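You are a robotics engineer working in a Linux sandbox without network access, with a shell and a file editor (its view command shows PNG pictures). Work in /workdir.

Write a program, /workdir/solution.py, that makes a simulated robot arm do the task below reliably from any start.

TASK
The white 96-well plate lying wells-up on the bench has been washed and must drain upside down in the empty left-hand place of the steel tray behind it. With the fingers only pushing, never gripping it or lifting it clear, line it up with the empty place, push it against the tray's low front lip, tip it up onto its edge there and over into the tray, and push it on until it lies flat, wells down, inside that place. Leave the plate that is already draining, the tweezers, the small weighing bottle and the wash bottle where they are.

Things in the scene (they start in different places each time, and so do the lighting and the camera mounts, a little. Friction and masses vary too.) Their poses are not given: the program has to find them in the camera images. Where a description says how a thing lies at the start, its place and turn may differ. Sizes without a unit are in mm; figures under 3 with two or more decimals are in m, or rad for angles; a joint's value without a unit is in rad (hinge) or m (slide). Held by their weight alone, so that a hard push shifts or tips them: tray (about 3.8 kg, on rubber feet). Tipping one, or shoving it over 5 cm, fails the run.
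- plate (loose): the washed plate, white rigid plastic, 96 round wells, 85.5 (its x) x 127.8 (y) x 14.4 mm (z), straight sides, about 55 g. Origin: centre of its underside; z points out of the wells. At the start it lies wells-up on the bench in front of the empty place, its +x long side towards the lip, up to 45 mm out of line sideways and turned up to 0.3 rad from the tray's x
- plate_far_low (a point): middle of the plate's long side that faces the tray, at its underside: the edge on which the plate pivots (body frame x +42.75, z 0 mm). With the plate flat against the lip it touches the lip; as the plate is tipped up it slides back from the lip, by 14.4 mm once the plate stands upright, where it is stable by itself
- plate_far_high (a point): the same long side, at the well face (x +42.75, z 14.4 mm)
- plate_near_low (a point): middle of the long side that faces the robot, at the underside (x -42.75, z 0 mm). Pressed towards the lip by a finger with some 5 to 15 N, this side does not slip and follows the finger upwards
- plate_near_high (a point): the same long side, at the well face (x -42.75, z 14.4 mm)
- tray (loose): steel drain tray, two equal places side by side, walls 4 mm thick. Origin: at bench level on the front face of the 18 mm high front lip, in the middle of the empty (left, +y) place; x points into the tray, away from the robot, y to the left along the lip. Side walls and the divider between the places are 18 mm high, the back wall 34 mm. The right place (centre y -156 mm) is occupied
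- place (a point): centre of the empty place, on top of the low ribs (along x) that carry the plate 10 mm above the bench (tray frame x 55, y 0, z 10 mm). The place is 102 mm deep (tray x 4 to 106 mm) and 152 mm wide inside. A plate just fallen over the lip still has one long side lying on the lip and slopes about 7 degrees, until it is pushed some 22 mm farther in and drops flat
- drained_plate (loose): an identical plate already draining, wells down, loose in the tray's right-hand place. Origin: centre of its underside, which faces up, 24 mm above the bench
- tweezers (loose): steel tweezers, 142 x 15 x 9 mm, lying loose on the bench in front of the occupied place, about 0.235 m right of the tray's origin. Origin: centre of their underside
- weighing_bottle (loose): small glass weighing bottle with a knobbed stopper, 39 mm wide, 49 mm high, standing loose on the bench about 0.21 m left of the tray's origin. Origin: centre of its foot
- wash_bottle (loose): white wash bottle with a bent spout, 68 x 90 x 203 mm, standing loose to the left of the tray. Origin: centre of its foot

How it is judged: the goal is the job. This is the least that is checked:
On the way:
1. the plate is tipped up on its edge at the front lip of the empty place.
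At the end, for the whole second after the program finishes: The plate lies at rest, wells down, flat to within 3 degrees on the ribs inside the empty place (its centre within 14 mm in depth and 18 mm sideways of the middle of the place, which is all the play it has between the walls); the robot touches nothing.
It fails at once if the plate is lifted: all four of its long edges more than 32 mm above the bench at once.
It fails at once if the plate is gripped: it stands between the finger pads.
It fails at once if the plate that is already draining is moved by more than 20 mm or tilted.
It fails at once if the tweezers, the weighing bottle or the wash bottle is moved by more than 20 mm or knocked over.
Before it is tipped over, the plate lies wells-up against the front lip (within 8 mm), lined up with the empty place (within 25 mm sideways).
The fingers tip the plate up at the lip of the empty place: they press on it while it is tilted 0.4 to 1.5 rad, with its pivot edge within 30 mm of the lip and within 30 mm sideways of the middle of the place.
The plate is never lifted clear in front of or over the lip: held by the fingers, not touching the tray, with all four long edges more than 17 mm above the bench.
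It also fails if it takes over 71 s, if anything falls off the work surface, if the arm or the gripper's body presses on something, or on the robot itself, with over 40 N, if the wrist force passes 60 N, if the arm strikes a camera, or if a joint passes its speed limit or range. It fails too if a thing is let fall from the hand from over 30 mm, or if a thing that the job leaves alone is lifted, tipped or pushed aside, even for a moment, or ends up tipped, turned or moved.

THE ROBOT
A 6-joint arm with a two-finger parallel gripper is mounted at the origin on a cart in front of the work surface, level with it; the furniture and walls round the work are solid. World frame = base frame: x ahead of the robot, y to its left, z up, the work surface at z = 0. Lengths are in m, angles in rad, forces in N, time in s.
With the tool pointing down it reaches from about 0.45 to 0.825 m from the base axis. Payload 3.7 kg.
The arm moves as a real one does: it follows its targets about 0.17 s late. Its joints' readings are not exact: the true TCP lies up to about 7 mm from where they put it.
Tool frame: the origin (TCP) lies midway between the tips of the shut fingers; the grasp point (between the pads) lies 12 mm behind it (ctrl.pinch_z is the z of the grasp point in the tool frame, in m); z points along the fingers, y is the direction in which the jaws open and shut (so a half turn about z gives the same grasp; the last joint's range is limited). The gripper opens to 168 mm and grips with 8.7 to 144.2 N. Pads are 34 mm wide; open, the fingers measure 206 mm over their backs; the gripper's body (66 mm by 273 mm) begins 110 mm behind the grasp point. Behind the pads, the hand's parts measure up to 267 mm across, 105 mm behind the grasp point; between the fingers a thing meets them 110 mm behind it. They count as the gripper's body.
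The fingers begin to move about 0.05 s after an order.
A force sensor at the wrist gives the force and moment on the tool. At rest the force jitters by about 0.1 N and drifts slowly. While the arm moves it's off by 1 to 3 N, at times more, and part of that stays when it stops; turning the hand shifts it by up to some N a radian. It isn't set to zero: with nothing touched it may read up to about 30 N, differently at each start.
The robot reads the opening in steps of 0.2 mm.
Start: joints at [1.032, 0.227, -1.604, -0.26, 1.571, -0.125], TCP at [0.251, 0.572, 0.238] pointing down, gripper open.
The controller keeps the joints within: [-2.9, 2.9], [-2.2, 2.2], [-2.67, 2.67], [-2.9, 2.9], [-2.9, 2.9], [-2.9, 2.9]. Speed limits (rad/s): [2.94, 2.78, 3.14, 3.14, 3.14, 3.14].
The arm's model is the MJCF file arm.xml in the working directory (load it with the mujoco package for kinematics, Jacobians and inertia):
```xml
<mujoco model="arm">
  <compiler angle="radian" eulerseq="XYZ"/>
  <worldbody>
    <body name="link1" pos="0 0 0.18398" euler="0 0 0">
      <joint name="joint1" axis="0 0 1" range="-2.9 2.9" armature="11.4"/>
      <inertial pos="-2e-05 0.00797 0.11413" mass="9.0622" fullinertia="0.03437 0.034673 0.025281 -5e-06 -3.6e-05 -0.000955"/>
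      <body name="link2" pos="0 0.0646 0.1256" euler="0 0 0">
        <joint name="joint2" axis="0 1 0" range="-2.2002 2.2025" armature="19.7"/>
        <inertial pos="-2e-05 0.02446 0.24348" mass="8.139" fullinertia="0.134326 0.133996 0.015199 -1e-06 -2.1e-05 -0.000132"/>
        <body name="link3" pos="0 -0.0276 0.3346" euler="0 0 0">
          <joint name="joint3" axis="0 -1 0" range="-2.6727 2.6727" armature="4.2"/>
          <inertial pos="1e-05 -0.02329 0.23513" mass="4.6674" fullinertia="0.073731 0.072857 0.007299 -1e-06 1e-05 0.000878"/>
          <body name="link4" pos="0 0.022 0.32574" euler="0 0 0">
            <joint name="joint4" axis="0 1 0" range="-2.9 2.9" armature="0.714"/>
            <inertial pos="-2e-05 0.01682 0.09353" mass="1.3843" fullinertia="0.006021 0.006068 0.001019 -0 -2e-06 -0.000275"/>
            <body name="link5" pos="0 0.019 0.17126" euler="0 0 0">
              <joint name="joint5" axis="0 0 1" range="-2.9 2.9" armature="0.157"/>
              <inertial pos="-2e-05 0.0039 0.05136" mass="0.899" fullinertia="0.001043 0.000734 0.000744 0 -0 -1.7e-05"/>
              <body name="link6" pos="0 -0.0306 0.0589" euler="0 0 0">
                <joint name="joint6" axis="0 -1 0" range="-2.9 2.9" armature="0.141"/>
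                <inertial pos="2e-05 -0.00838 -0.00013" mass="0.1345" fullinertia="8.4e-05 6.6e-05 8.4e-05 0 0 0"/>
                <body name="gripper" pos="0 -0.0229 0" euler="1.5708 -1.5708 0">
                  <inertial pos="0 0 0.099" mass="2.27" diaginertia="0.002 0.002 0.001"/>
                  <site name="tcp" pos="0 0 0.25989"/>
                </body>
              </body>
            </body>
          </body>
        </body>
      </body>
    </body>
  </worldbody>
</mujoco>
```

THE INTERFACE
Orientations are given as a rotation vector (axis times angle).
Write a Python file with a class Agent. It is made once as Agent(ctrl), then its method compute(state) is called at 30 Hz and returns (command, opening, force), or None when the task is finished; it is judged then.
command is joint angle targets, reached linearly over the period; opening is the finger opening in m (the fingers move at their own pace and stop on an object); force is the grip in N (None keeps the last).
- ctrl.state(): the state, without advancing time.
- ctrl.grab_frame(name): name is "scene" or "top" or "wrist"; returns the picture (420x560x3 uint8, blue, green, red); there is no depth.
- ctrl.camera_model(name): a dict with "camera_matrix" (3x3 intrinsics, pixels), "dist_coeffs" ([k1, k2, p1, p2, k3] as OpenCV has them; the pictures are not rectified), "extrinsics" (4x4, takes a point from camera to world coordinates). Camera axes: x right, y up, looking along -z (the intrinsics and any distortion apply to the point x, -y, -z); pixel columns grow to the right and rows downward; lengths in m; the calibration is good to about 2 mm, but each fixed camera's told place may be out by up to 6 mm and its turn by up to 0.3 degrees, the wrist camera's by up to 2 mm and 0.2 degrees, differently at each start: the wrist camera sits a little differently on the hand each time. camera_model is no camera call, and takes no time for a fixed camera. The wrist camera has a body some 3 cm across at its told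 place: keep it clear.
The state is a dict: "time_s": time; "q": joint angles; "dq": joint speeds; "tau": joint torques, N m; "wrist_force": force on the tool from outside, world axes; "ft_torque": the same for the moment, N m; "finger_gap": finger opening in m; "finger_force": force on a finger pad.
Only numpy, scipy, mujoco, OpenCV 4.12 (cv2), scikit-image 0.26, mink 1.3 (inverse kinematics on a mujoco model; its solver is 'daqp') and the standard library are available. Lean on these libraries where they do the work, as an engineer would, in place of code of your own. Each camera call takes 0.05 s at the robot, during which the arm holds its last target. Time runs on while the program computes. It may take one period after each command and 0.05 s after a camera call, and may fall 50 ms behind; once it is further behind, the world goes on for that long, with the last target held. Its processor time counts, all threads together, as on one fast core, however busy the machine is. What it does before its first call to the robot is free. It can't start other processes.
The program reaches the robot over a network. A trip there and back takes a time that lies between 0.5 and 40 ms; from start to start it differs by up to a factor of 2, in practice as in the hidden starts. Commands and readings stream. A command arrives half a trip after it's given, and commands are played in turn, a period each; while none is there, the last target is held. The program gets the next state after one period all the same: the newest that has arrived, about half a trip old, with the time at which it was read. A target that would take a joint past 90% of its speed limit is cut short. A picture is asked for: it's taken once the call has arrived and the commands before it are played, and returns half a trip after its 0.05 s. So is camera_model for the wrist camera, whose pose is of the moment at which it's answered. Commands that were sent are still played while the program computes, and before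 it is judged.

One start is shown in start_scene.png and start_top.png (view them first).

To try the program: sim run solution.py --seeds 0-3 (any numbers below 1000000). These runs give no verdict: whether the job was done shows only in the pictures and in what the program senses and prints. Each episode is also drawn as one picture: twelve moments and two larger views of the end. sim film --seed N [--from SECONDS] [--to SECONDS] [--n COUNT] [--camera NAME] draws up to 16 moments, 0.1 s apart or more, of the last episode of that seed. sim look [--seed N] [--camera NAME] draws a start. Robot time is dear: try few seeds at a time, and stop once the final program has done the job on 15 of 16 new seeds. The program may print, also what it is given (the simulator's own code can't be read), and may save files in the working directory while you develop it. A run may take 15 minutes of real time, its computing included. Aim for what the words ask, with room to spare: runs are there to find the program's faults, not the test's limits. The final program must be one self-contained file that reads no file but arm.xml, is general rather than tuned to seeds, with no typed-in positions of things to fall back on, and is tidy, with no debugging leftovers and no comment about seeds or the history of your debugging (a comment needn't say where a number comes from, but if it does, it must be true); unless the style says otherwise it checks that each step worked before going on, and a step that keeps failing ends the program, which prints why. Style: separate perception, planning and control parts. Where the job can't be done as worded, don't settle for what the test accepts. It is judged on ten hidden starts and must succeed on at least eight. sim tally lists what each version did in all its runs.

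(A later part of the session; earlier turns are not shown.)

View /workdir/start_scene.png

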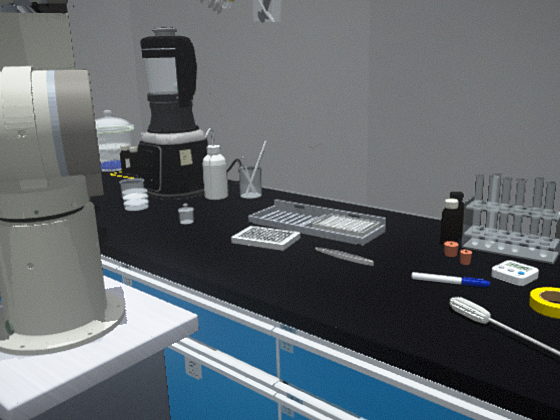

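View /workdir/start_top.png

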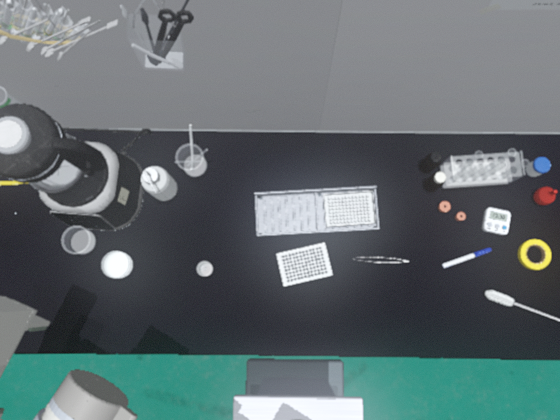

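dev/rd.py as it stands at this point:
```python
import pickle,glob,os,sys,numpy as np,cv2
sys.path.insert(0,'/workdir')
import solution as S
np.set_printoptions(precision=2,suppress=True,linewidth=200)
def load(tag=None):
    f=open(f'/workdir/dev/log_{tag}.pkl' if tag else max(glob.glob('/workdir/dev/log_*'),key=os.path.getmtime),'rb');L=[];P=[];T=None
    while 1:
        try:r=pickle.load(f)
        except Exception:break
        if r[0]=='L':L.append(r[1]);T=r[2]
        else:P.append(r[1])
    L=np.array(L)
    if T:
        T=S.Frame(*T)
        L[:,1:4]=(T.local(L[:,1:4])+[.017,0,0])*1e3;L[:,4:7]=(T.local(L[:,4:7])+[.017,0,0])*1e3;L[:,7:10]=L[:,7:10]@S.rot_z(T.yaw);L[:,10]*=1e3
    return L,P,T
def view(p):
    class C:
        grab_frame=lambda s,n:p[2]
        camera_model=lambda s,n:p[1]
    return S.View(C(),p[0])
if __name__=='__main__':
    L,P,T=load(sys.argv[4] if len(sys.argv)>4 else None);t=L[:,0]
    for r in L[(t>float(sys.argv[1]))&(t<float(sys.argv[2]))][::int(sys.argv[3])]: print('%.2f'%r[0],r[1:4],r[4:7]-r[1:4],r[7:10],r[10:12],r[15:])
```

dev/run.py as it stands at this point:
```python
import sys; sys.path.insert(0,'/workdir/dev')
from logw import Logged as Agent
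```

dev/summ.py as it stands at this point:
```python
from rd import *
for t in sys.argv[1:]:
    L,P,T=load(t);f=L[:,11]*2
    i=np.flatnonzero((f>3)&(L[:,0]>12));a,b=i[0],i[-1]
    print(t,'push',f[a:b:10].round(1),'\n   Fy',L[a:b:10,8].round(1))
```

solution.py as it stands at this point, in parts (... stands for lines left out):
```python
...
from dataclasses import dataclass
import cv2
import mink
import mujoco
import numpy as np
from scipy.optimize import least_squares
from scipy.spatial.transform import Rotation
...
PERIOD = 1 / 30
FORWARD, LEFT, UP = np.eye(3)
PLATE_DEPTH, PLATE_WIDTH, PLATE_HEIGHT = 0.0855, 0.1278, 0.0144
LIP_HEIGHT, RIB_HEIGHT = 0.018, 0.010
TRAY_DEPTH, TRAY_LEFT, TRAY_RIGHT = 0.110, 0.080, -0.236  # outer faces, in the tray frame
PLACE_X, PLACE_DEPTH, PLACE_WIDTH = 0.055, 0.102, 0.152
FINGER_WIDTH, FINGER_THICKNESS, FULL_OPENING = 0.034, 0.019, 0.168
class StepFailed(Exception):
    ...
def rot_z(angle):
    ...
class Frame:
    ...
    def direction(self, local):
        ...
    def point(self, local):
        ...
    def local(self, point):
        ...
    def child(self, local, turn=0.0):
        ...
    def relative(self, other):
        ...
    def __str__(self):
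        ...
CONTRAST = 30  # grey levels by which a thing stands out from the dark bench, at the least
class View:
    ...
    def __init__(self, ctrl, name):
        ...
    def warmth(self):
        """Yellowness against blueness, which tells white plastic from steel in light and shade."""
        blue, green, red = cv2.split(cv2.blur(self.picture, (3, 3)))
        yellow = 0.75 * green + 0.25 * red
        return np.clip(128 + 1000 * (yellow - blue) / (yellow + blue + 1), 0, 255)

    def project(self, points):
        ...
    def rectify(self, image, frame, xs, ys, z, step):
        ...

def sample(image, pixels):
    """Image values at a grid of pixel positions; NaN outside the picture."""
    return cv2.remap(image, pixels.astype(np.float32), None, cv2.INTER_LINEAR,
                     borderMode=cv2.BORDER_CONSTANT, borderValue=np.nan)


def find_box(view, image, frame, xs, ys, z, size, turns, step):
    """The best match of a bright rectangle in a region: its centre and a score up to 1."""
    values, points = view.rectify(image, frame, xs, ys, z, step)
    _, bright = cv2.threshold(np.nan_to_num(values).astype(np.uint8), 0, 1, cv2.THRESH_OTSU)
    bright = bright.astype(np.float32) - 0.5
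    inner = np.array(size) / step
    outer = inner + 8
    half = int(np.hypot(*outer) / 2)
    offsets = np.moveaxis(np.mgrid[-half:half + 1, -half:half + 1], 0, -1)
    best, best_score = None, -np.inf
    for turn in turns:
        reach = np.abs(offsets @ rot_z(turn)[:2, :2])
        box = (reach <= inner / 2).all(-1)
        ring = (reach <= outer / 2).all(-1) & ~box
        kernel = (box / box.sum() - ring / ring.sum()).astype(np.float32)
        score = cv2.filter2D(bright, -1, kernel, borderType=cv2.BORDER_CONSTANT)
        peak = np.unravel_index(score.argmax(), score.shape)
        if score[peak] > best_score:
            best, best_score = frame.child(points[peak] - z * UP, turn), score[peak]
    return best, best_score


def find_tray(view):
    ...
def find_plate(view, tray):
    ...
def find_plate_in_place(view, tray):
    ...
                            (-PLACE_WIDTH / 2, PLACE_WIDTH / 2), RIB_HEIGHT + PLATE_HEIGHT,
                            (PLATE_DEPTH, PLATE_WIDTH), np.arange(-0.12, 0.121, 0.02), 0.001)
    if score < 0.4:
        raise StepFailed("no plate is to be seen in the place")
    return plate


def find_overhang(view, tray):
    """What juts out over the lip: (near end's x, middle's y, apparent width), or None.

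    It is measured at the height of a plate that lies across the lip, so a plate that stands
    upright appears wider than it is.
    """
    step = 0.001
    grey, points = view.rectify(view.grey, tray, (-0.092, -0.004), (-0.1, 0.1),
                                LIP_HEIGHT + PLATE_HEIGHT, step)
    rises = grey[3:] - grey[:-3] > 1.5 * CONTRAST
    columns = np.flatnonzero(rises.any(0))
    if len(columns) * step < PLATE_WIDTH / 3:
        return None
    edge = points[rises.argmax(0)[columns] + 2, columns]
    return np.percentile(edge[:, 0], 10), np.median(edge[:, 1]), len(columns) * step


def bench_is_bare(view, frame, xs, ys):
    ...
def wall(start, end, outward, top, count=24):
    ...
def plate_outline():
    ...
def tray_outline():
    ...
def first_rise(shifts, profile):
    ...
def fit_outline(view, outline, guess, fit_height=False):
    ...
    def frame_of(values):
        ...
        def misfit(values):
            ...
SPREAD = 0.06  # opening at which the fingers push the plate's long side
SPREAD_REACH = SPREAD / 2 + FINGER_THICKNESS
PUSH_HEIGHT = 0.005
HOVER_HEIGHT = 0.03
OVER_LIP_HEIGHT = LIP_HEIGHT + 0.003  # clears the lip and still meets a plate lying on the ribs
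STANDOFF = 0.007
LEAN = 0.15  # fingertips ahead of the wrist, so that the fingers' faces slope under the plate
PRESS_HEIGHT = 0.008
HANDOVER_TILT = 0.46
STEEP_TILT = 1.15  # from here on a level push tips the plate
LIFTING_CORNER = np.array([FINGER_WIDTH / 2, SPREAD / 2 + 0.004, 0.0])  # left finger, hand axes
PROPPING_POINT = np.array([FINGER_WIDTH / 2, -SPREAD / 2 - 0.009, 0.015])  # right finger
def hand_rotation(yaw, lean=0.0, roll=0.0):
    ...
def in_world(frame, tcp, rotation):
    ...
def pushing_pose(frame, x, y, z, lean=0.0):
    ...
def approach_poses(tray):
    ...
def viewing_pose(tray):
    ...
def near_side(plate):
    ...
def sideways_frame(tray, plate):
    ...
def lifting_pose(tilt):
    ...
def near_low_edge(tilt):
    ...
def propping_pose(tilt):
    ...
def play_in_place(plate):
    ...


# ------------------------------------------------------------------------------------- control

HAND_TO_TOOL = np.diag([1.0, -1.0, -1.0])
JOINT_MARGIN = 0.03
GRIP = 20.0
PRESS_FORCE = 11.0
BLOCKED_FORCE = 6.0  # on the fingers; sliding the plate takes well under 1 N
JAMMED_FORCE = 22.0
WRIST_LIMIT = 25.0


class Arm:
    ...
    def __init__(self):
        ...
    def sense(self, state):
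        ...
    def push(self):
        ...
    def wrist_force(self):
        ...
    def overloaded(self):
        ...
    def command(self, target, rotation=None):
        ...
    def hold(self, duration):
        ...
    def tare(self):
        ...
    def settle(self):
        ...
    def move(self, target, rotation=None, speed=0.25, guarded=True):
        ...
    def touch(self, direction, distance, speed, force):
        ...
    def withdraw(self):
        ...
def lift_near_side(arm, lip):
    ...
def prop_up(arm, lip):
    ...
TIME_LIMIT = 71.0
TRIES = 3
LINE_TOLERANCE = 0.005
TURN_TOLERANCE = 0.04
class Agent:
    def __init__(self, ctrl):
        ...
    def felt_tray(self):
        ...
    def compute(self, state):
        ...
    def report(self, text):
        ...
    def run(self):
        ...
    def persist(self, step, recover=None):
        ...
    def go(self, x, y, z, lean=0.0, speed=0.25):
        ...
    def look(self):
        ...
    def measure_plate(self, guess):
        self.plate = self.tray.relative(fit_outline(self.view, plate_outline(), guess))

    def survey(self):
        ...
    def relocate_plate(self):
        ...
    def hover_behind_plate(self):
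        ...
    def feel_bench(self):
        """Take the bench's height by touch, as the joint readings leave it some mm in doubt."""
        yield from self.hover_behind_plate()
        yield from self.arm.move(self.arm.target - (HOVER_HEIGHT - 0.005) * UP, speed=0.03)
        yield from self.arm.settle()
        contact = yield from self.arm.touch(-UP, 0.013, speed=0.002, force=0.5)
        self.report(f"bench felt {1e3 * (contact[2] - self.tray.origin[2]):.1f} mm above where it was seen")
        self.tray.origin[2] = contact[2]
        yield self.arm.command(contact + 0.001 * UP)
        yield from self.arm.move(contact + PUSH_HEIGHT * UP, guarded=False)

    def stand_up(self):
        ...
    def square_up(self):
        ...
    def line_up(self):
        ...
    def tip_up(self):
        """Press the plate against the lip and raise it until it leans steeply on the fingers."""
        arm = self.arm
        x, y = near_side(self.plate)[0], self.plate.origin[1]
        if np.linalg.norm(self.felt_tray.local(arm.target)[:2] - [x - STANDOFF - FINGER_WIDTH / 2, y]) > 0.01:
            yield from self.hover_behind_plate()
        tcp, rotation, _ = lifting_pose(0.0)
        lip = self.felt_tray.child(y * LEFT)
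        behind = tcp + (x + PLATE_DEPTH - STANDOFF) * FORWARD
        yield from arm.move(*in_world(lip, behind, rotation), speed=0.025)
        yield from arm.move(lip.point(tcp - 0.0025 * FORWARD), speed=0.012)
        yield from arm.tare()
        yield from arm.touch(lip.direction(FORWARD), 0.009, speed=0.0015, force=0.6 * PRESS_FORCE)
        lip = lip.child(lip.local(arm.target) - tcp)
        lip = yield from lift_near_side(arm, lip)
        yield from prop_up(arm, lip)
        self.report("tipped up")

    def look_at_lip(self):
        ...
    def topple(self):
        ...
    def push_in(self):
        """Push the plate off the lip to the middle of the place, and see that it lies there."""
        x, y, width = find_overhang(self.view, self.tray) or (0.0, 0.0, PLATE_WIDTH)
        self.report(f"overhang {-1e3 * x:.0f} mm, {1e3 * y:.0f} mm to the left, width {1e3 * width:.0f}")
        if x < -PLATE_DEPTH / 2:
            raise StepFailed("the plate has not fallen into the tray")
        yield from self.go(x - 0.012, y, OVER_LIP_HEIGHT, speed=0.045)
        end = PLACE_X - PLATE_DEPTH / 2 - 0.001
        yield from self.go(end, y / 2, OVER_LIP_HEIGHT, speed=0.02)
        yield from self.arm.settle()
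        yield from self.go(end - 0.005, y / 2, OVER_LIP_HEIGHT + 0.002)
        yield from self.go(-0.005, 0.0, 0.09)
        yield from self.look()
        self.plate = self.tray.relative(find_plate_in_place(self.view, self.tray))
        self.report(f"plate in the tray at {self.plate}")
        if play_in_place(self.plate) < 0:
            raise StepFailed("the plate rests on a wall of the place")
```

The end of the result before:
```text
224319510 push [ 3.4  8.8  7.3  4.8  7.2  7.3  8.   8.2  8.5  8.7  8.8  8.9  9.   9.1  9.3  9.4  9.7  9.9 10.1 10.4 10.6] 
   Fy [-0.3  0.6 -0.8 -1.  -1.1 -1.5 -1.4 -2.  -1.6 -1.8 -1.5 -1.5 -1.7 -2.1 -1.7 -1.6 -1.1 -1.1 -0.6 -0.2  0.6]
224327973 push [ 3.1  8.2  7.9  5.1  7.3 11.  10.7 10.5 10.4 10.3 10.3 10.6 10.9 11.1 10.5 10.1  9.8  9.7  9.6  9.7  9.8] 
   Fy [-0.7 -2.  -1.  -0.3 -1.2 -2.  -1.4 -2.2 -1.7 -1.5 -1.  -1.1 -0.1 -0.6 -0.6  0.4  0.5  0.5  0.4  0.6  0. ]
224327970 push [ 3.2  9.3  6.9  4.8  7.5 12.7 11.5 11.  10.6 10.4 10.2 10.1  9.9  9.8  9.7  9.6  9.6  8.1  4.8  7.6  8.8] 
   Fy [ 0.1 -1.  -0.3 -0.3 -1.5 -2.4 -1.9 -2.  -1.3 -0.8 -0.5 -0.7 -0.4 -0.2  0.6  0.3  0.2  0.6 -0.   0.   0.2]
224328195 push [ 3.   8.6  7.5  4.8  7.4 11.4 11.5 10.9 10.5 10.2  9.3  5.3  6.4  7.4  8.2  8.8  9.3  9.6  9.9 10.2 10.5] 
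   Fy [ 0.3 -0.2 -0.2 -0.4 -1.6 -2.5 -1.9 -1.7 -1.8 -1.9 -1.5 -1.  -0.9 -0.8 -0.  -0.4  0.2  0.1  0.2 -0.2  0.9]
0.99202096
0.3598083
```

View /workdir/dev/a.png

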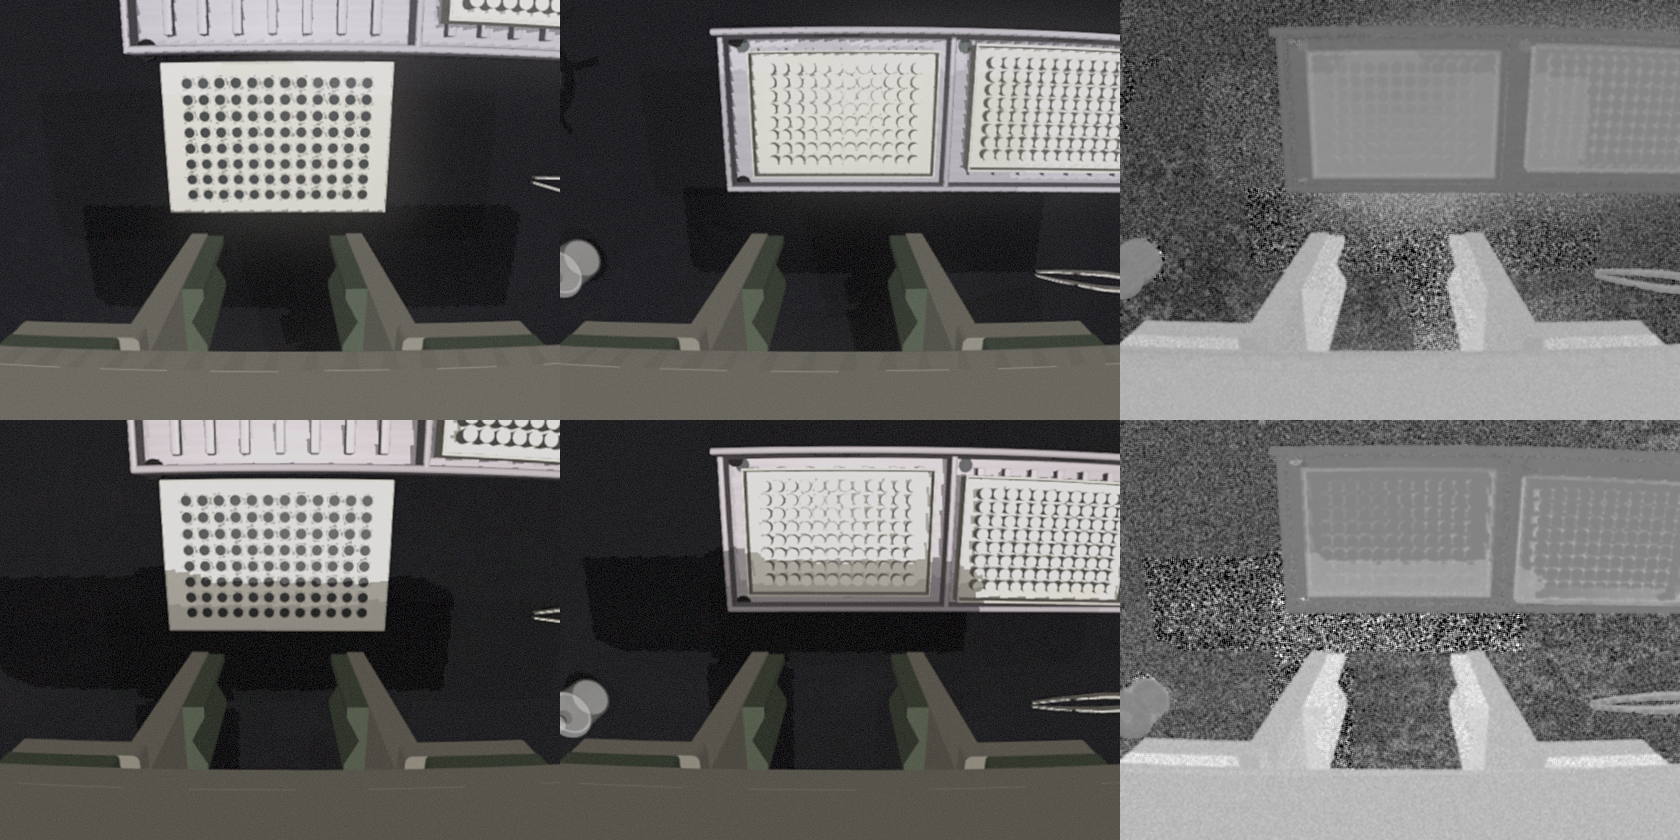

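```bash
cd /workdir; python3 - <<'E'
s=open('solution.py').read()
def rep(a,b,n=1):
    global s
    assert s.count(a)>=1,a
    s=s.replace(a,b)
a=s.index('def find_box');b=s.index('def find_overhang')
s=s[:a]+'''def match_box(values, points, size, turns, inside, outside):
    """Where in a rectified patch a rectangle's inner band most exceeds the band around it.

    Returns the rectangle's pose on the bench, in the patch's frame, and that excess.
    """
    step = points[1, 0, 0] - points[0, 0, 0]
    half = int((np.hypot(*size) / 2 + 2 * outside) / step)
    offsets = step * np.moveaxis(np.mgrid[-half:half + 1, -half:half + 1], 0, -1)
    best, best_score = None, -np.inf
    for turn in turns:
        beyond = (np.abs(offsets @ rot_z(turn)[:2, :2]) - np.array(size) / 2).max(-1)
        inner, outer = (-inside < beyond) & (beyond <= 0), (0 < beyond) & (beyond <= outside)
        kernel = (inner / inner.sum() - outer / outer.sum()).astype(np.float32)
        score = cv2.filter2D(values, -1, kernel, borderType=cv2.BORDER_CONSTANT)
        peak = np.unravel_index(score.argmax(), score.shape)
        if score[peak] > best_score:
            best, best_score = Frame(points[peak] * [1, 1, 0], turn), score[peak]
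    return best, best_score


def bright_or_dark(grey):
    """0.5 where a patch is bright and -0.5 where it is dark."""
    _, bright = cv2.threshold(np.nan_to_num(grey).astype(np.uint8), 0, 1, cv2.THRESH_OTSU)
    return bright.astype(np.float32) - 0.5


def find_tray(view):
    """The tray's rough pose, searched for over all that the arm can reach."""
    grey, points = view.rectify(view.grey, Frame(np.zeros(3), 0.0), (0.40, 0.86), (-0.45, 0.45),
                                LIP_HEIGHT, 0.003)
    centre, score = match_box(bright_or_dark(grey), points, (TRAY_DEPTH, TRAY_LEFT - TRAY_RIGHT),
                              np.arange(-0.5, 0.51, 0.03), inside=np.inf, outside=0.012)
    if score < 0.5:
        raise StepFailed("the tray is not to be seen")
    return centre.child([-TRAY_DEPTH / 2, -(TRAY_LEFT + TRAY_RIGHT) / 2, 0])


def find_plate(view, tray):
    """The rough pose, in the world, of the plate lying in front of the empty place."""
    grey, points = view.rectify(view.grey, tray, (-0.18, -0.002), (-0.14, 0.14), PLATE_HEIGHT, 0.002)
    plate, score = match_box(bright_or_dark(grey), points, (PLATE_DEPTH, PLATE_WIDTH),
                             np.arange(-0.45, 0.46, 0.03), inside=np.inf, outside=0.008)
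    if score < 0.35:
        raise StepFailed("no plate is to be seen in front of the empty place")
    return tray.child(plate.origin, plate.yaw)


def find_plate_in_place(view, tray):
    """The pose, in the tray frame, of the plate lying in the place, found by its rim's colour."""
    warmth, points = view.rectify(view.warmth(), tray, (0.004, TRAY_DEPTH - 0.004),
                                  (-PLACE_WIDTH / 2, PLACE_WIDTH / 2), RIB_HEIGHT + PLATE_HEIGHT, 0.001)
    warmth = np.nan_to_num(warmth - np.nanmedian(warmth)).clip(-0.03, 0.03)
    plate, score = match_box(warmth, points, (PLATE_DEPTH, PLATE_WIDTH),
                             np.arange(-0.12, 0.121, 0.02), inside=0.003, outside=0.003)
    if score < 0.008:
        raise StepFailed("no plate is to be seen in the place")
    return plate


'''+s[b:]
rep("return np.clip(128 + 1000 * (yellow - blue) / (yellow + blue + 1), 0, 255)","return (yellow - blue) / (yellow + blue + 1)")
rep("self.plate = self.tray.relative(find_plate_in_place(self.view, self.tray))","self.plate = find_plate_in_place(self.view, self.tray)")
rep("        self.plate = self.tray.relative(fit_outline(self.view, plate_outline(), guess))\n","""        self.plate = self.tray.relative(fit_outline(self.view, plate_outline(), guess, fit_height=True))
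        self.plate.origin[2] = 0.0
""")
rep('''        self.report(f"bench felt {1e3 * (contact[2] - self.tray.origin[2]):.1f} mm above where it was seen")
        self.tray.origin[2] = contact[2]
''','''        self.sight_error[2] = self.tray.origin[2] - contact[2]
        self.report(f"bench felt {-1e3 * self.sight_error[2]:.1f} mm above where it was seen")
''')
rep("PRESS_FORCE = 11.0","PRESS_FORCE = 12.0")
rep("force=0.6 * PRESS_FORCE","force=PRESS_FORCE / 2")
rep(''' mm to the left, width {1e3 * width:.0f}")''',''' mm to the left")''')
rep("x, y, width = find_overhang(self.view, self.tray) or (0.0, 0.0, PLATE_WIDTH)","x, y, _ = find_overhang(self.view, self.tray) or (0.0, 0.0, 0.0)")
open('solution.py','w').write(s)
E
cd dev; python3 -c "
from rd import *
import time
m=S.match_box
def mm(*a,**k):
    r=m(*a,**k);print('   [%s %.4f]'%r,end='');return r
S.match_box=mm
for t in (224124161,224124104,224123984,224319510,224327973,224327970,224328195):
    L,P,T=load(t);print(t)
    v=view(P[0]);tr=S.find_tray(v);S.find_plate(v,tr);print()
    for k in (-1,1,2):
        try:S.find_plate_in_place(view(P[k]),T)
        except S.StepFailed: print('X',end='')
    v=view(P[2]);g=S.find_plate(v,T);print('\n   ',T.relative(g));f=S.fit_outline(v,S.plate_outline(),g,True);print('   ',T.relative(f),T.relative(f).origin[2])
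"
```

```text
224124161
   [x 649.0 mm, y -54.0 mm, turn 0.220 0.7440]   [x -86.0 mm, y -10.0 mm, turn -0.030 0.7812]
   [x 54.0 mm, y 2.0 mm, turn 0.000 0.0189]   [x 63.0 mm, y -10.0 mm, turn 0.000 0.0018]X   [x 46.0 mm, y 11.0 mm, turn 0.000 0.0005]X   [x -50.0 mm, y -4.0 mm, turn -0.000 0.7308]
    x -50.0 mm, y -4.0 mm, turn -0.000
    x -49.2 mm, y -4.3 mm, turn 0.002 -0.0015215153937174148
224124104
   [x 610.0 mm, y -63.0 mm, turn -0.200 0.6974]   [x -76.0 mm, y 22.0 mm, turn -0.300 0.7527]
   [x 54.0 mm, y -3.0 mm, turn 0.000 0.0150]   [x 47.0 mm, y 11.0 mm, turn 0.000 0.0009]X   [x 49.0 mm, y -9.0 mm, turn -0.040 0.0002]X   [x -48.0 mm, y 32.0 mm, turn -0.030 0.6576]
    x -48.0 mm, y 32.0 mm, turn -0.030
    x -48.9 mm, y 31.6 mm, turn -0.018 -0.0015932260764707452
224123984
   [x 658.0 mm, y -12.0 mm, turn 0.040 0.7205]   [x -88.0 mm, y -6.0 mm, turn -0.210 0.7587]
   [x 54.0 mm, y 1.0 mm, turn 0.000 0.0212]   [x 46.0 mm, y 11.0 mm, turn 0.000 0.0012]X   [x 46.0 mm, y 9.0 mm, turn 0.000 0.0005]X   [x -48.0 mm, y 4.0 mm, turn -0.000 0.7762]
    x -48.0 mm, y 4.0 mm, turn -0.000
    x -48.2 mm, y 3.2 mm, turn -0.000 -0.0007792555027962291
224319510
   [x 649.0 mm, y -54.0 mm, turn 0.220 0.7440]   [x -86.0 mm, y -10.0 mm, turn -0.030 0.7812]
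   [x 54.0 mm, y -5.0 mm, turn 0.000 0.0172]   [x 63.0 mm, y -10.0 mm, turn 0.000 0.0018]X   [x 46.0 mm, y 11.0 mm, turn 0.000 0.0005]X   [x -48.0 mm, y -4.0 mm, turn -0.000 0.6924]
    x -48.0 mm, y -4.0 mm, turn -0.000
    x -49.1 mm, y -4.3 mm, turn 0.001 -0.0013606448700757999
224327973
   [x 634.0 mm, y -21.0 mm, turn -0.200 0.7612]   [x -76.0 mm, y -10.0 mm, turn -0.210 0.7991]
   [x 54.0 mm, y -4.0 mm, turn 0.000 0.0262]   [x 58.0 mm, y 7.0 mm, turn 0.000 0.0032]X   [x 51.0 mm, y 4.0 mm, turn 0.000 0.0005]X   [x -48.0 mm, y -2.0 mm, turn -0.000 0.6806]
    x -48.0 mm, y -2.0 mm, turn -0.000
    x -47.7 mm, y -2.7 mm, turn 0.002 -0.0031401596125516474
224327970
   [x 619.0 mm, y -81.0 mm, turn -0.110 0.7349]   [x -86.0 mm, y -10.0 mm, turn -0.270 0.8035]
   [x 55.0 mm, y 0.0 mm, turn 0.000 0.0233]   [x 60.0 mm, y 9.0 mm, turn 0.000 0.0027]X   [x 47.0 mm, y 28.0 mm, turn 0.020 0.0010]X   [x -46.0 mm, y 2.0 mm, turn -0.000 0.6885]
    x -46.0 mm, y 2.0 mm, turn -0.000
    x -46.8 mm, y 1.9 mm, turn -0.002 -0.0023424329557816476
224328195
   [x 649.0 mm, y -120.0 mm, turn -0.050 0.6878]   [x -66.0 mm, y 14.0 mm, turn -0.090 0.7918]
   [x 54.0 mm, y -2.0 mm, turn 0.000 0.0201]   [x 55.0 mm, y -7.0 mm, turn 0.000 0.0071]X   [x 45.0 mm, y 17.0 mm, turn 0.040 0.0013]X   [x -48.0 mm, y 16.0 mm, turn -0.000 0.6976]
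    x -48.0 mm, y 16.0 mm, turn -0.000
    x -48.4 mm, y 16.0 mm, turn 0.001 0.00017971903029637918
```

```bash
cd /workdir; sim run solution.py --seeds 100-103
```

```bash
cd /workdir; sed -n '/^# -* task/,$p' solution.py; awk 'length>110' solution.py
```

```text
seed 100: ran (64.33 s, 0.79 s of it while the program computed)
  peaks (forces smoothed over 0.04 s; joint_speed as a share of its limit): {'wrist_N': 9.27, 'joint_speed': 0.29}
  printed:
      4.3 s: tray at x 564.8 mm, y 14.4 mm, turn -0.244; plate from there at x -67.6 mm, y 8.6 mm, turn 0.246
      8.7 s: bench felt 1.3 mm above where it was seen
     11.6 s: squared: x -46.7 mm, y -1.7 mm, turn 0.055
     14.3 s: squared: x -45.9 mm, y -1.9 mm, turn 0.043
     16.8 s: squared: x -45.8 mm, y -2.0 mm, turn 0.042
     19.4 s: squared: x -45.8 mm, y -2.0 mm, turn 0.041
     22.0 s: squared: x -45.7 mm, y -2.0 mm, turn 0.042
     24.6 s: squared: x -45.7 mm, y -2.0 mm, turn 0.042
     24.6 s: trying again: the plate cannot be lined up with the place
     30.2 s: squared: x -45.7 mm, y -2.0 mm, turn 0.042
     32.8 s: squared: x -45.7 mm, y -2.0 mm, turn 0.041
     35.3 s: squared: x -45.7 mm, y -2.0 mm, turn 0.041
     37.9 s: squared: x -45.7 mm, y -2.0 mm, turn 0.042
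     40.5 s: squared: x -45.7 mm, y -2.0 mm, turn 0.042
     43.1 s: squared: x -45.7 mm, y -2.0 mm, turn 0.041
     43.1 s: trying again: the plate cannot be lined up with the place
     48.7 s: squared: x -45.7 mm, y -2.0 mm, turn 0.041
     51.3 s: squared: x -45.7 mm, y -2.0 mm, turn 0.041
     53.9 s: squared: x -45.7 mm, y -2.0 mm, turn 0.041
     56.5 s: squared: x -45.7 mm, y -2.0 mm, turn 0.041
     59.1 s: squared: x -45.7 mm, y -2.0 mm, turn 0.042
     61.6 s: squared: x -45.7 mm, y -2.0 mm, turn 0.042
     61.6 s: stopped: the plate cannot be lined up with the place
seed 101: ran (45.53 s, 0.58 s of it while the program computed)
  peaks (forces smoothed over 0.04 s; joint_speed as a share of its limit): {'wrist_N': 13.95, 'joint_speed': 0.71}
  printed:
      4.3 s: tray at x 567.8 mm, y -2.1 mm, turn 0.035; plate from there at x -81.4 mm, y 38.2 mm, turn -0.080
      9.8 s: bench felt -0.7 mm above where it was seen
     12.9 s: squared: x -49.1 mm, y 41.4 mm, turn 0.002
     20.4 s: lined up: x -48.7 mm, y 0.4 mm, turn 0.002
     34.0 s: tipped up
     38.3 s: overhang 32 mm, -3 mm to the left
     44.0 s: plate in the tray at x 54.0 mm, y -2.0 mm, turn 0.000
     44.0 s: done
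seed 102: ran (42.31 s, 0.62 s of it while the program computed)
  peaks (forces smoothed over 0.04 s; joint_speed as a share of its limit): {'wrist_N': 13.28, 'joint_speed': 0.71}
  printed:
      4.2 s: tray at x 569.3 mm, y 77.9 mm, turn -0.114; plate from there at x -73.3 mm, y -3.1 mm, turn 0.040
      8.1 s: bench felt 2.3 mm above where it was seen
     10.8 s: squared: x -47.5 mm, y -5.6 mm, turn 0.000
     17.1 s: lined up: x -47.3 mm, y -0.7 mm, turn -0.000
     30.7 s: tipped up
     35.0 s: overhang 33 mm, -4 mm to the left
     40.8 s: plate in the tray at x 54.0 mm, y -3.0 mm, turn 0.000
     40.8 s: done
seed 103: ran (60.04 s, 0.86 s of it while the program computed)
  peaks (forces smoothed over 0.04 s; joint_speed as a share of its limit): {'wrist_N': 12.27, 'joint_speed': 0.66}
  printed:
      4.5 s: tray at x 589.1 mm, y -53.2 mm, turn 0.166; plate from there at x -70.1 mm, y -35.2 mm, turn 0.097
      9.1 s: bench felt 0.9 mm above where it was seen
     11.8 s: squared: x -49.1 mm, y -39.8 mm, turn -0.001
     19.3 s: lined up: x -49.1 mm, y -0.8 mm, turn -0.003
     33.0 s: tipped up
     37.2 s: overhang 33 mm, -4 mm to the left
     43.0 s: trying again: no plate is to be seen in the place
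     45.3 s: overhang -0 mm, 0 mm to the left
     50.1 s: trying again: no plate is to be seen in the place
     52.5 s: overhang -0 mm, 0 mm to the left
     57.3 s: stopped: no plate is to be seen in the place
seed 100 drawn, picture: /workdir/pics/film_17_100.png
seed 101 drawn, picture: /workdir/pics/film_17_101.png
seed 102 drawn, picture: /workdir/pics/film_17_102.png
seed 103 drawn, picture: /workdir/pics/film_17_103.png
4 run
```

```text
# ---------------------------------------------------------------------------------------- task

TIME_LIMIT = 71.0
TRIES = 3
LINE_TOLERANCE = 0.005
TURN_TOLERANCE = 0.04


class Agent:
    def __init__(self, ctrl):
        self.ctrl = ctrl
        self.arm = Arm()
        self.tray = None  # in the world
        self.plate = None  # in the tray frame
        self.view = None  # the latest wrist picture
        self.sight_error = np.zeros(3)  # where things are seen, less where the fingers meet them
        self.steps = self.run()

    @property
    def felt_tray(self):
        """The tray frame in which to move the fingers."""
        return self.tray.child(-self.sight_error)

    def compute(self, state):
        self.arm.sense(state)
        if state["time_s"] > TIME_LIMIT - 2:
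            self.report("stopped: out of time")
            return None
        return next(self.steps, None)

    def report(self, text):
        print(f"{self.arm.state['time_s']:5.1f} s: {text}")

    def run(self):
        try:
            yield from self.survey()
            yield from self.feel_bench()
            yield from self.persist(self.stand_up, recover=self.relocate_plate)
            yield from self.persist(self.topple)
            yield from self.persist(self.push_in, recover=self.look_at_lip)
            self.report("done")
        except StepFailed as failure:
            self.report(f"stopped: {failure}")
            yield from self.arm.withdraw()
        yield from self.arm.settle()

    def persist(self, step, recover=None):
        """Run a step until it has worked, or give up."""
        for tries_left in reversed(range(TRIES)):
            try:
                yield from step()
                return
            except StepFailed as failure:
                if not tries_left:
                    raise
                self.report(f"trying again: {failure}")
            yield from self.arm.withdraw()
            if recover:
                yield from recover()

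    def go(self, x, y, z, lean=0.0, speed=0.25):
        """Move the front edge of the fingertips to a place in the tray frame."""
        yield from self.arm.move(*pushing_pose(self.felt_tray, x, y, z, lean), speed)

    def look(self):
        yield from self.arm.settle()
        self.view = View(self.ctrl, "wrist")

    def measure_plate(self, guess):
        self.plate = self.tray.relative(fit_outline(self.view, plate_outline(), guess, fit_height=True))
        self.plate.origin[2] = 0.0

    def survey(self):
        """Find the tray from above, then measure it and the plate with the wrist camera."""
        top = View(self.ctrl, "top")
        tray = find_tray(top)
        plate = find_plate(top, tray)
        for pose in approach_poses(tray):
            yield from self.arm.move(*pose, speed=0.33)
        yield from self.look()
        plate = fit_outline(self.view, plate_outline(), plate, fit_height=True)
        tray.origin[2] = plate.origin[2]
        self.tray = fit_outline(self.view, tray_outline(), tray)
        self.plate = self.tray.relative(plate)
        self.report(f"tray at {self.tray}; plate from there at {self.plate}")

    def relocate_plate(self):
        self.arm.opening = FULL_OPENING
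        yield from self.arm.move(*viewing_pose(self.tray))
        yield from self.look()
        self.measure_plate(find_plate(self.view, self.tray))

    def hover_behind_plate(self):
        x, y = near_side(self.plate)
        self.arm.opening = SPREAD
        yield from self.go(x - STANDOFF, y, HOVER_HEIGHT)

    def feel_bench(self):
        """Take the bench's height by touch, as the joint readings leave it some mm in doubt."""
        yield from self.hover_behind_plate()
        yield from self.arm.move(self.arm.target - (HOVER_HEIGHT - 0.005) * UP, speed=0.03)
        yield from self.arm.settle()
        contact = yield from self.arm.touch(-UP, 0.013, speed=0.002, force=0.5)
        self.sight_error[2] = self.tray.origin[2] - contact[2]
        self.report(f"bench felt {-1e3 * self.sight_error[2]:.1f} mm above where it was seen")
        yield self.arm.command(contact + 0.001 * UP)
        yield from self.arm.move(contact + PUSH_HEIGHT * UP, guarded=False)

    def stand_up(self):
        """Bring the plate to the lip, lined up with the place, and tip it up there."""
        for _ in range(2 * TRIES):
            x, y, _ = self.plate.origin
            if abs(self.plate.yaw) > TURN_TOLERANCE or x < -PLATE_DEPTH / 2 - 0.012:
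                yield from self.square_up()
            elif abs(y) > LINE_TOLERANCE:
                yield from self.line_up()
            else:
                yield from self.tip_up()
                return
        raise StepFailed("the plate cannot be lined up with the place")

    def square_up(self):
        """Push the near side with spread fingers until the plate lies square, just short of the lip."""
        x, y = near_side(self.plate)
        if self.tray.local(self.arm.target)[2] > PLATE_HEIGHT:
            yield from self.hover_behind_plate()
            yield from self.go(x - STANDOFF, y, PUSH_HEIGHT, speed=0.03)
        end = -PLATE_DEPTH - 0.005
        yield from self.go(end, y, PUSH_HEIGHT, speed=0.022)
        yield from self.arm.settle()
        yield from self.go(end - STANDOFF, y, HOVER_HEIGHT)
        yield from self.look()
        self.measure_plate(self.tray.child([end + PLATE_DEPTH / 2, y, 0]))
        self.sight_error[0] += np.clip(near_side(self.plate)[0] - end, -0.004, 0.004)
        self.report(f"squared: {self.plate}")

    def line_up(self):
        """Push a short side with shut fingers until the plate lies in front of the place."""
        arm, frame = self.arm, sideways_frame(self.felt_tray, self.plate)
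        end = -PLATE_WIDTH / 2
        centre = -abs(self.plate.origin[1])
        start = centre + end - STANDOFF
        if not bench_is_bare(self.view, sideways_frame(self.tray, self.plate),
                             (start - FINGER_WIDTH - 0.003, start),
                             (-FINGER_THICKNESS - 0.002, FINGER_THICKNESS + 0.002)):
            raise StepFailed("there is no room for the fingers beside the plate")
        arm.opening = 0.0
        yield from arm.move(*pushing_pose(frame, centre + FINGER_WIDTH / 2, 0, HOVER_HEIGHT))
        yield from arm.move(*pushing_pose(frame, start, 0, HOVER_HEIGHT), speed=0.1)
        yield from arm.move(*pushing_pose(frame, start, 0, PUSH_HEIGHT), speed=0.03)
        yield from arm.move(*pushing_pose(frame, end, 0, PUSH_HEIGHT), speed=0.025)
        yield from arm.settle()
        yield from arm.move(*pushing_pose(frame, end - 0.004, 0, HOVER_HEIGHT))
        self.plate.origin[1] = 0.0
        yield from self.hover_behind_plate()
        yield from self.look()
        self.measure_plate(self.tray.child(self.plate.origin))
        self.sight_error[1] += np.clip(self.plate.origin[1], -0.004, 0.004)
        self.report(f"lined up: {self.plate}")

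    def tip_up(self):
        """Press the plate against the lip and raise it until it leans steeply on the fingers."""
        arm = self.arm
        x, y = near_side(self.plate)[0], self.plate.origin[1]
        if np.linalg.norm(self.felt_tray.local(arm.target)[:2] - [x - STANDOFF - FINGER_WIDTH / 2, y]) > 0.01:
            yield from self.hover_behind_plate()
        tcp, rotation, _ = lifting_pose(0.0)
        lip = self.felt_tray.child(y * LEFT)
        behind = tcp + (x + PLATE_DEPTH - STANDOFF) * FORWARD
        yield from arm.move(*in_world(lip, behind, rotation), speed=0.025)
        yield from arm.move(lip.point(tcp - 0.0025 * FORWARD), speed=0.012)
        yield from arm.tare()
        yield from arm.touch(lip.direction(FORWARD), 0.009, speed=0.0015, force=PRESS_FORCE / 2)
        lip = lip.child(lip.local(arm.target) - tcp)
        lip = yield from lift_near_side(arm, lip)
        yield from prop_up(arm, lip)
        self.report("tipped up")

    def look_at_lip(self):
        yield from self.go(-0.09, 0.0, 0.075)
        yield from self.look()

    def topple(self):
        """Push the plate upright and on over the lip."""
        y, height = self.plate.origin[1], 0.065
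        if self.tray.local(self.arm.target)[2] > PLATE_DEPTH:
            yield from self.go(-0.045, y, height, LEAN)
        yield from self.go(-PLATE_HEIGHT - 0.002, y, height, LEAN, speed=0.025)
        yield from self.go(0.018, y, height, LEAN, speed=0.025)
        yield from self.arm.hold(0.4)
        yield from self.look_at_lip()
        overhang = find_overhang(self.view, self.tray)
        if overhang and overhang[2] > 1.13 * PLATE_WIDTH:
            raise StepFailed("the plate still stands upright")

    def push_in(self):
        """Push the plate off the lip to the middle of the place, and see that it lies there."""
        x, y, _ = find_overhang(self.view, self.tray) or (0.0, 0.0, 0.0)
        self.report(f"overhang {-1e3 * x:.0f} mm, {1e3 * y:.0f} mm to the left")
        if x < -PLATE_DEPTH / 2:
            raise StepFailed("the plate has not fallen into the tray")
        yield from self.go(x - 0.012, y, OVER_LIP_HEIGHT, speed=0.045)
        end = PLACE_X - PLATE_DEPTH / 2 - 0.001
        yield from self.go(end, y / 2, OVER_LIP_HEIGHT, speed=0.02)
        yield from self.arm.settle()
        yield from self.go(end - 0.005, y / 2, OVER_LIP_HEIGHT + 0.002)
        yield from self.go(-0.005, 0.0, 0.09)
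        yield from self.look()
        self.plate = find_plate_in_place(self.view, self.tray)
        self.report(f"plate in the tray at {self.plate}")
        if play_in_place(self.plate) < 0:
            raise StepFailed("the plate rests on a wall of the place")
```

```bash
cd /workdir; python3 - <<'E'
s=open('solution.py').read()
a=s.index('    def square_up');b=s.index('    def line_up')
s=s[:a]+'''    def square_up(self):
        """Push the near side with spread fingers until the plate is felt to lie flush with the lip."""
        arm = self.arm
        x, y = near_side(self.plate)
        if self.felt_tray.local(arm.target)[2] > PLATE_HEIGHT:
            yield from self.hover_behind_plate()
            yield from self.go(x - STANDOFF, y, PUSH_HEIGHT, speed=0.03)
        yield from self.go(-PLATE_DEPTH - 0.004, y, PUSH_HEIGHT, speed=0.022)
        contact = yield from arm.touch(self.tray.direction(FORWARD), 0.011, speed=0.002, force=2.5)
        self.sight_error[0] = -PLATE_DEPTH - FINGER_WIDTH / 2 - self.tray.local(contact)[0]
        yield arm.command(contact - self.tray.direction(0.001 * FORWARD))
        yield from arm.move(contact - self.tray.direction(0.004 * FORWARD), guarded=False)
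        yield from self.go(-PLATE_DEPTH - STANDOFF, y, HOVER_HEIGHT)
        yield from self.look()
        self.measure_plate(self.tray.child([-PLATE_DEPTH / 2, y, 0]))
        self.report(f"squared: {self.plate}")

'''+s[b:]
s=s.replace("x < -PLATE_DEPTH / 2 - 0.012","x < -PLATE_DEPTH / 2 - GAP_TOLERANCE").replace("TURN_TOLERANCE = 0.04\n","GAP_TOLERANCE = 0.005\nTURN_TOLERANCE = 0.04\n")
s=s.replace("tcp - 0.0025 * FORWARD), speed=0.012","tcp - 0.0015 * FORWARD), speed=0.012").replace("0.009, speed=0.0015","0.006, speed=0.0015")
s=s.replace("self.tray.local(self.arm.target)[2] > PLATE_DEPTH","self.felt_tray.local(self.arm.target)[2] > PLATE_DEPTH")
open('solution.py','w').write(s)
E
sim run dev/run.py --seeds 100,103
```

View /workdir/pics/film_17_103.png

```text
seed 100: ran (39.18 s, 0.38 s of it while the program computed)
  peaks (forces smoothed over 0.04 s; joint_speed as a share of its limit): {'wrist_N': 13.8, 'joint_speed': 0.3}
  printed:
    tag 224630586
      4.1 s: tray at x 564.8 mm, y 14.4 mm, turn -0.244; plate from there at x -67.6 mm, y 8.6 mm, turn 0.246
      8.6 s: bench felt 1.2 mm above where it was seen
     14.5 s: squared: x -43.1 mm, y -4.0 mm, turn 0.001
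     27.7 s: tipped up
     31.9 s: overhang 32 mm, -5 mm to the left
     37.6 s: plate in the tray at x 54.0 mm, y -3.0 mm, turn 0.000
     37.6 s: done
seed 103: ran (62.53 s, 0.88 s of it while the program computed)
  peaks (forces smoothed over 0.04 s; joint_speed as a share of its limit): {'wrist_N': 12.78, 'joint_speed': 0.66}
  printed:
    tag 224630593
      4.5 s: tray at x 589.1 mm, y -53.2 mm, turn 0.166; plate from there at x -70.1 mm, y -35.2 mm, turn 0.097
      9.1 s: bench felt 0.9 mm above where it was seen
     15.2 s: squared: x -42.3 mm, y -39.8 mm, turn 0.000
     22.6 s: lined up: x -42.9 mm, y -0.9 mm, turn -0.001
     35.4 s: tipped up
     39.6 s: overhang 33 mm, -1 mm to the left
     45.5 s: trying again: no plate is to be seen in the place
     47.8 s: overhang -0 mm, 0 mm to the left
     52.6 s: trying again: no plate is to be seen in the place
     55.0 s: overhang -0 mm, 0 mm to the left
     59.8 s: stopped: no plate is to be seen in the place
seed 100 drawn, picture: /workdir/pics/film_19_100.png
seed 103 drawn, picture: /workdir/pics/film_19_103.png
2 run
```

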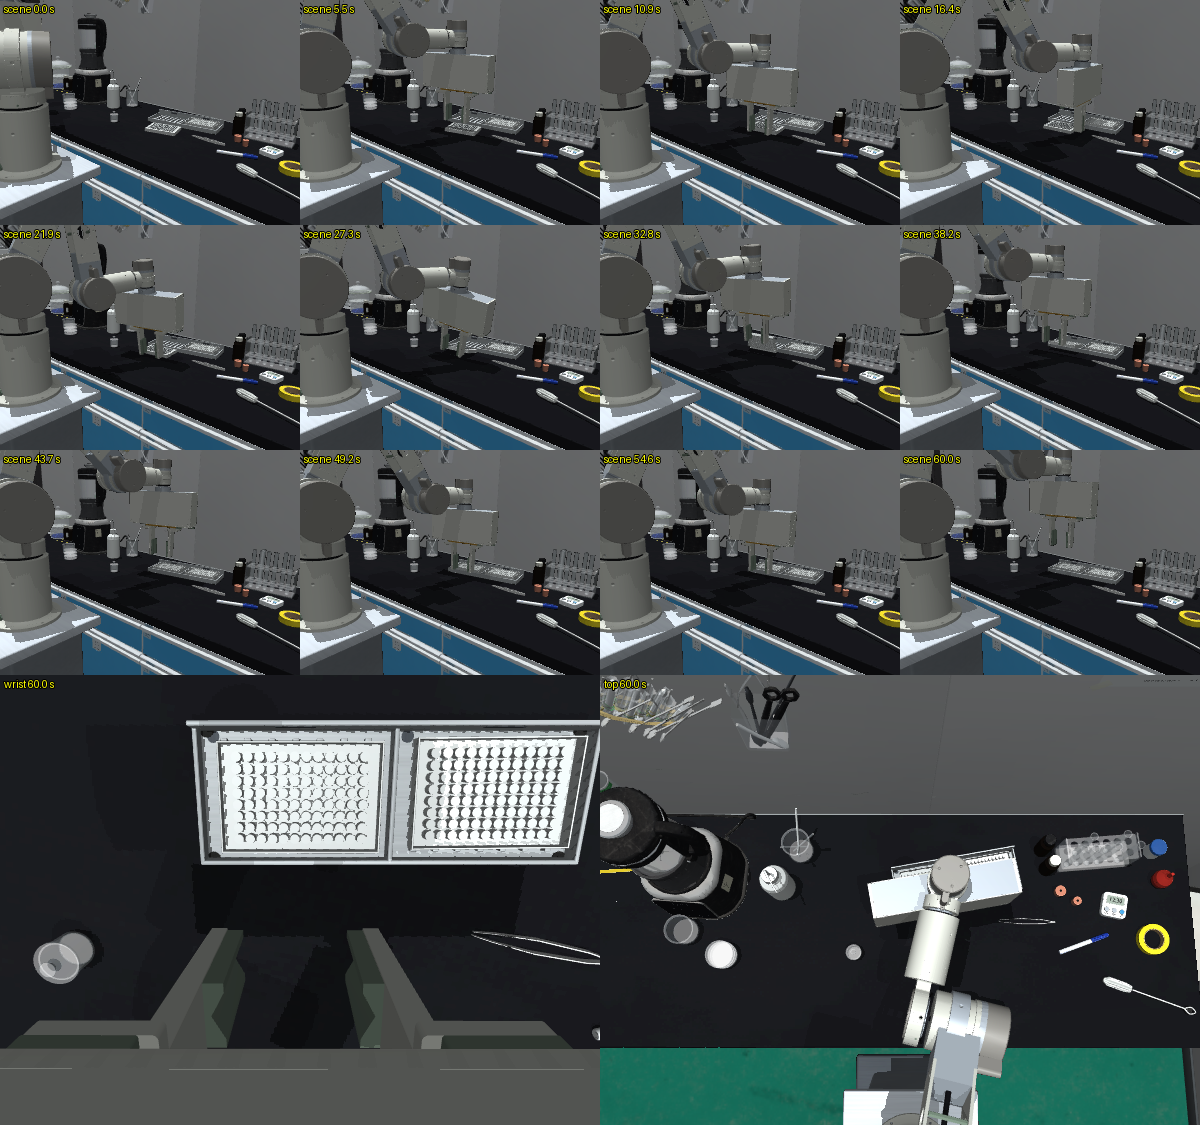

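```bash
cd /workdir/dev; python3 -c "
from rd import *
rows=[];r2=[]
for t in (224630593,224327970,224123984,224124161):
    L,P,T=load(t);v=view(P[-1])
    f=lambda im:v.rectify(im,T,(-.005,.115),(-.09,.09),.0244,.0004)[0][::-1,::-1]
    rows.append(f(v.picture));r2.append(cv2.cvtColor(f(128+2000*v.warmth()),8))
cv2.imwrite('a.png',np.vstack([np.hstack(rows),np.hstack(r2)]))"
```

View /workdir/dev/a.png

```text
[ WARN:0@0.798] global loadsave.cpp:1063 imwrite_ Unsupported depth image for selected encoder is fallbacked to CV_8U.
```

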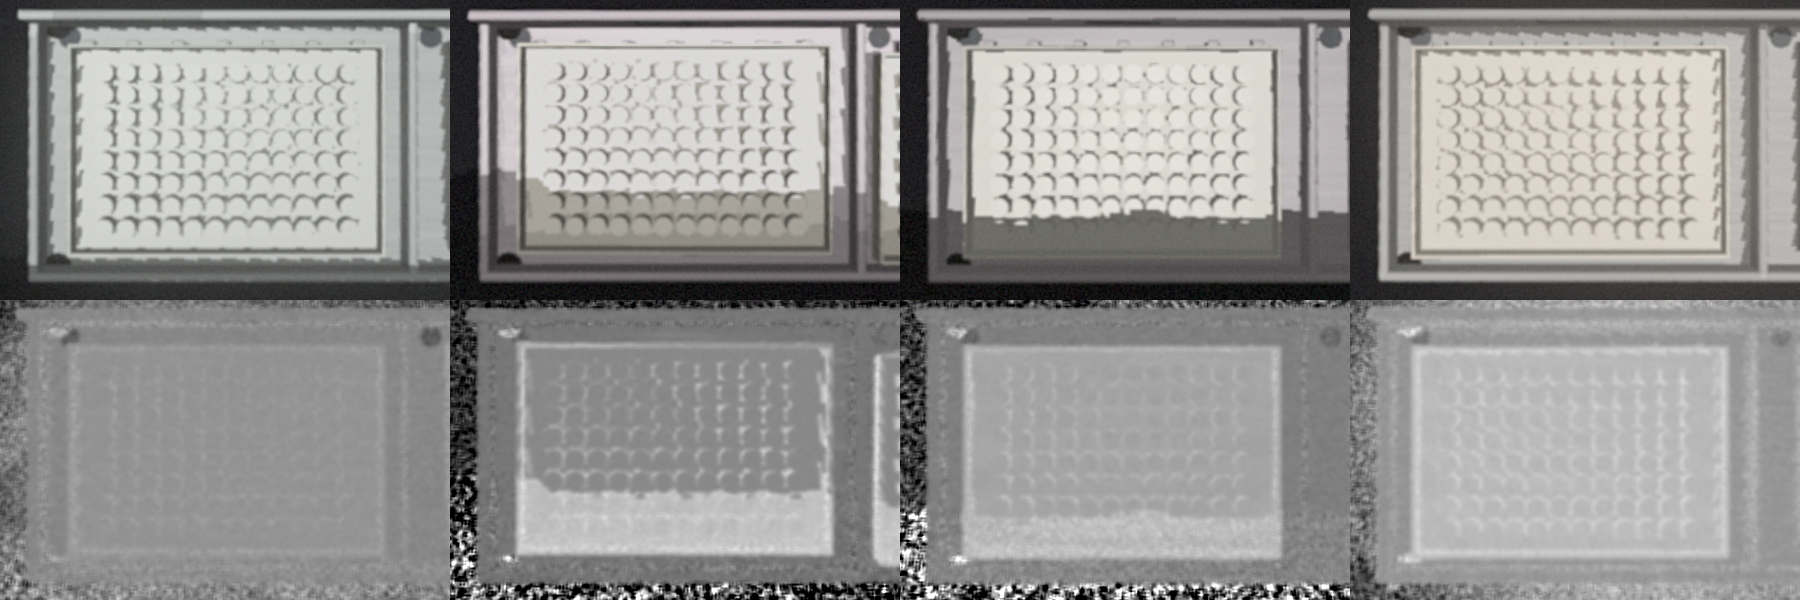

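```bash
cd /workdir; python3 - <<'E'
s=open('solution.py').read()
s=s.replace('''    warmth = np.nan_to_num(warmth - np.nanmedian(warmth)).clip(-0.03, 0.03)
''','''    warmth = np.nan_to_num((warmth - np.nanmedian(warmth)) / np.nanstd(warmth)).clip(-2, 2)
''').replace("score < 0.008","score < 1.0")
open('solution.py','w').write(s)
E
cd dev; python3 -c "
from rd import *
m=S.match_box
def mm(*a,**k):
    r=m(*a,**k);print('   [%s %.2f]'%r,end='');return r
S.match_box=mm
for t in (224124161,224124104,224123984,224319510,224327973,224327970,224328195,224630586,224630593):
    L,P,T=load(t)
    for k in (-1,1):
        try:S.find_plate_in_place(view(P[k]),T)
        except S.StepFailed: print('X',end='')
    print()
"; python3 summ.py 224630586 224630593
```

```text
   [x 54.0 mm, y 2.0 mm, turn 0.000 2.24]   [x 63.0 mm, y 11.0 mm, turn 0.000 0.65]X
   [x 54.0 mm, y -3.0 mm, turn 0.000 1.86]   [x 47.0 mm, y -11.0 mm, turn 0.000 0.33]X
   [x 54.0 mm, y 1.0 mm, turn 0.000 2.09]   [x 46.0 mm, y 11.0 mm, turn 0.000 0.50]X
   [x 54.0 mm, y -5.0 mm, turn 0.000 2.01]   [x 63.0 mm, y -11.0 mm, turn 0.000 0.67]X
   [x 54.0 mm, y -4.0 mm, turn 0.000 1.77]   [x 58.0 mm, y 6.0 mm, turn 0.000 0.88]X
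   [x 55.0 mm, y 0.0 mm, turn 0.000 1.64]   [x 60.0 mm, y 9.0 mm, turn 0.000 0.64]X
   [x 54.0 mm, y -2.0 mm, turn 0.000 1.71]   [x 55.0 mm, y -7.0 mm, turn 0.000 0.76]X
   [x 54.0 mm, y -3.0 mm, turn 0.000 1.76]   [x 63.0 mm, y -11.0 mm, turn 0.000 0.98]X
   [x 55.0 mm, y -1.0 mm, turn 0.000 2.11]   [x 47.0 mm, y -10.0 mm, turn 0.020 0.50]X
224630586 push [ 3.1  0.   0.   0.   0.   0.   0.   0.   0.   0.   0.   0.   0.9  6.  10.8  7.1  5.7  8.4 11.2 11.6 11.7 11.8 11.8 11.7 11.7 11.6 11.5 11.4 11.3 11.4 11.7 11.9 11.9 12.2] 
   Fy [-0.2  0.1  0.6  0.4  0.1 -0.8  0.5  0.   0.2  0.1  0.2  0.2  0.1 -1.1 -1.9 -0.3  0.7  1.3 -0.3  0.3  0.8  0.9  0.5  0.8  1.2  1.   0.6  0.6  1.1  1.   0.2  0.6  0.3  0.3]
224630593 push [ 3.   0.   0.   0.   0.   0.   0.   0.   0.   0.   0.   0.   0.   0.   0.   0.   0.4  0.5  0.7  0.1  0.   0.   0.   0.   0.   0.   0.   0.   0.   0.   0.   0.   0.   1.5  6.9  9.5  7.   6.7  6.9
  9.   9.7 10.2 10.6 10.8 11.  11.1 11.1 11.1 11.2 11.2 11.3 11.4 11.4 11.6  9.1] 
   Fy [-0.   0.2 -0.2 -0.2 -0.2  0.4 -0.8 -0.   0.1  0.4 -0.9  0.1 -0.7 -0.  -0.2  0.1 -0.8 -0.4 -0.7 -0.3 -0.1 -0.3 -0.4  2.   0.7 -0.1 -0.5 -0.2 -0.1 -0.   0.3  0.1 -0.2  0.1  0.9  0.6 -0.1 -0.5 -0.4
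 -0.9  0.2  0.3  0.1  0.4  0.1  0.8  0.7  0.3  0.5  0.7  0.3  0.7  0.   0.6  0.3]
```

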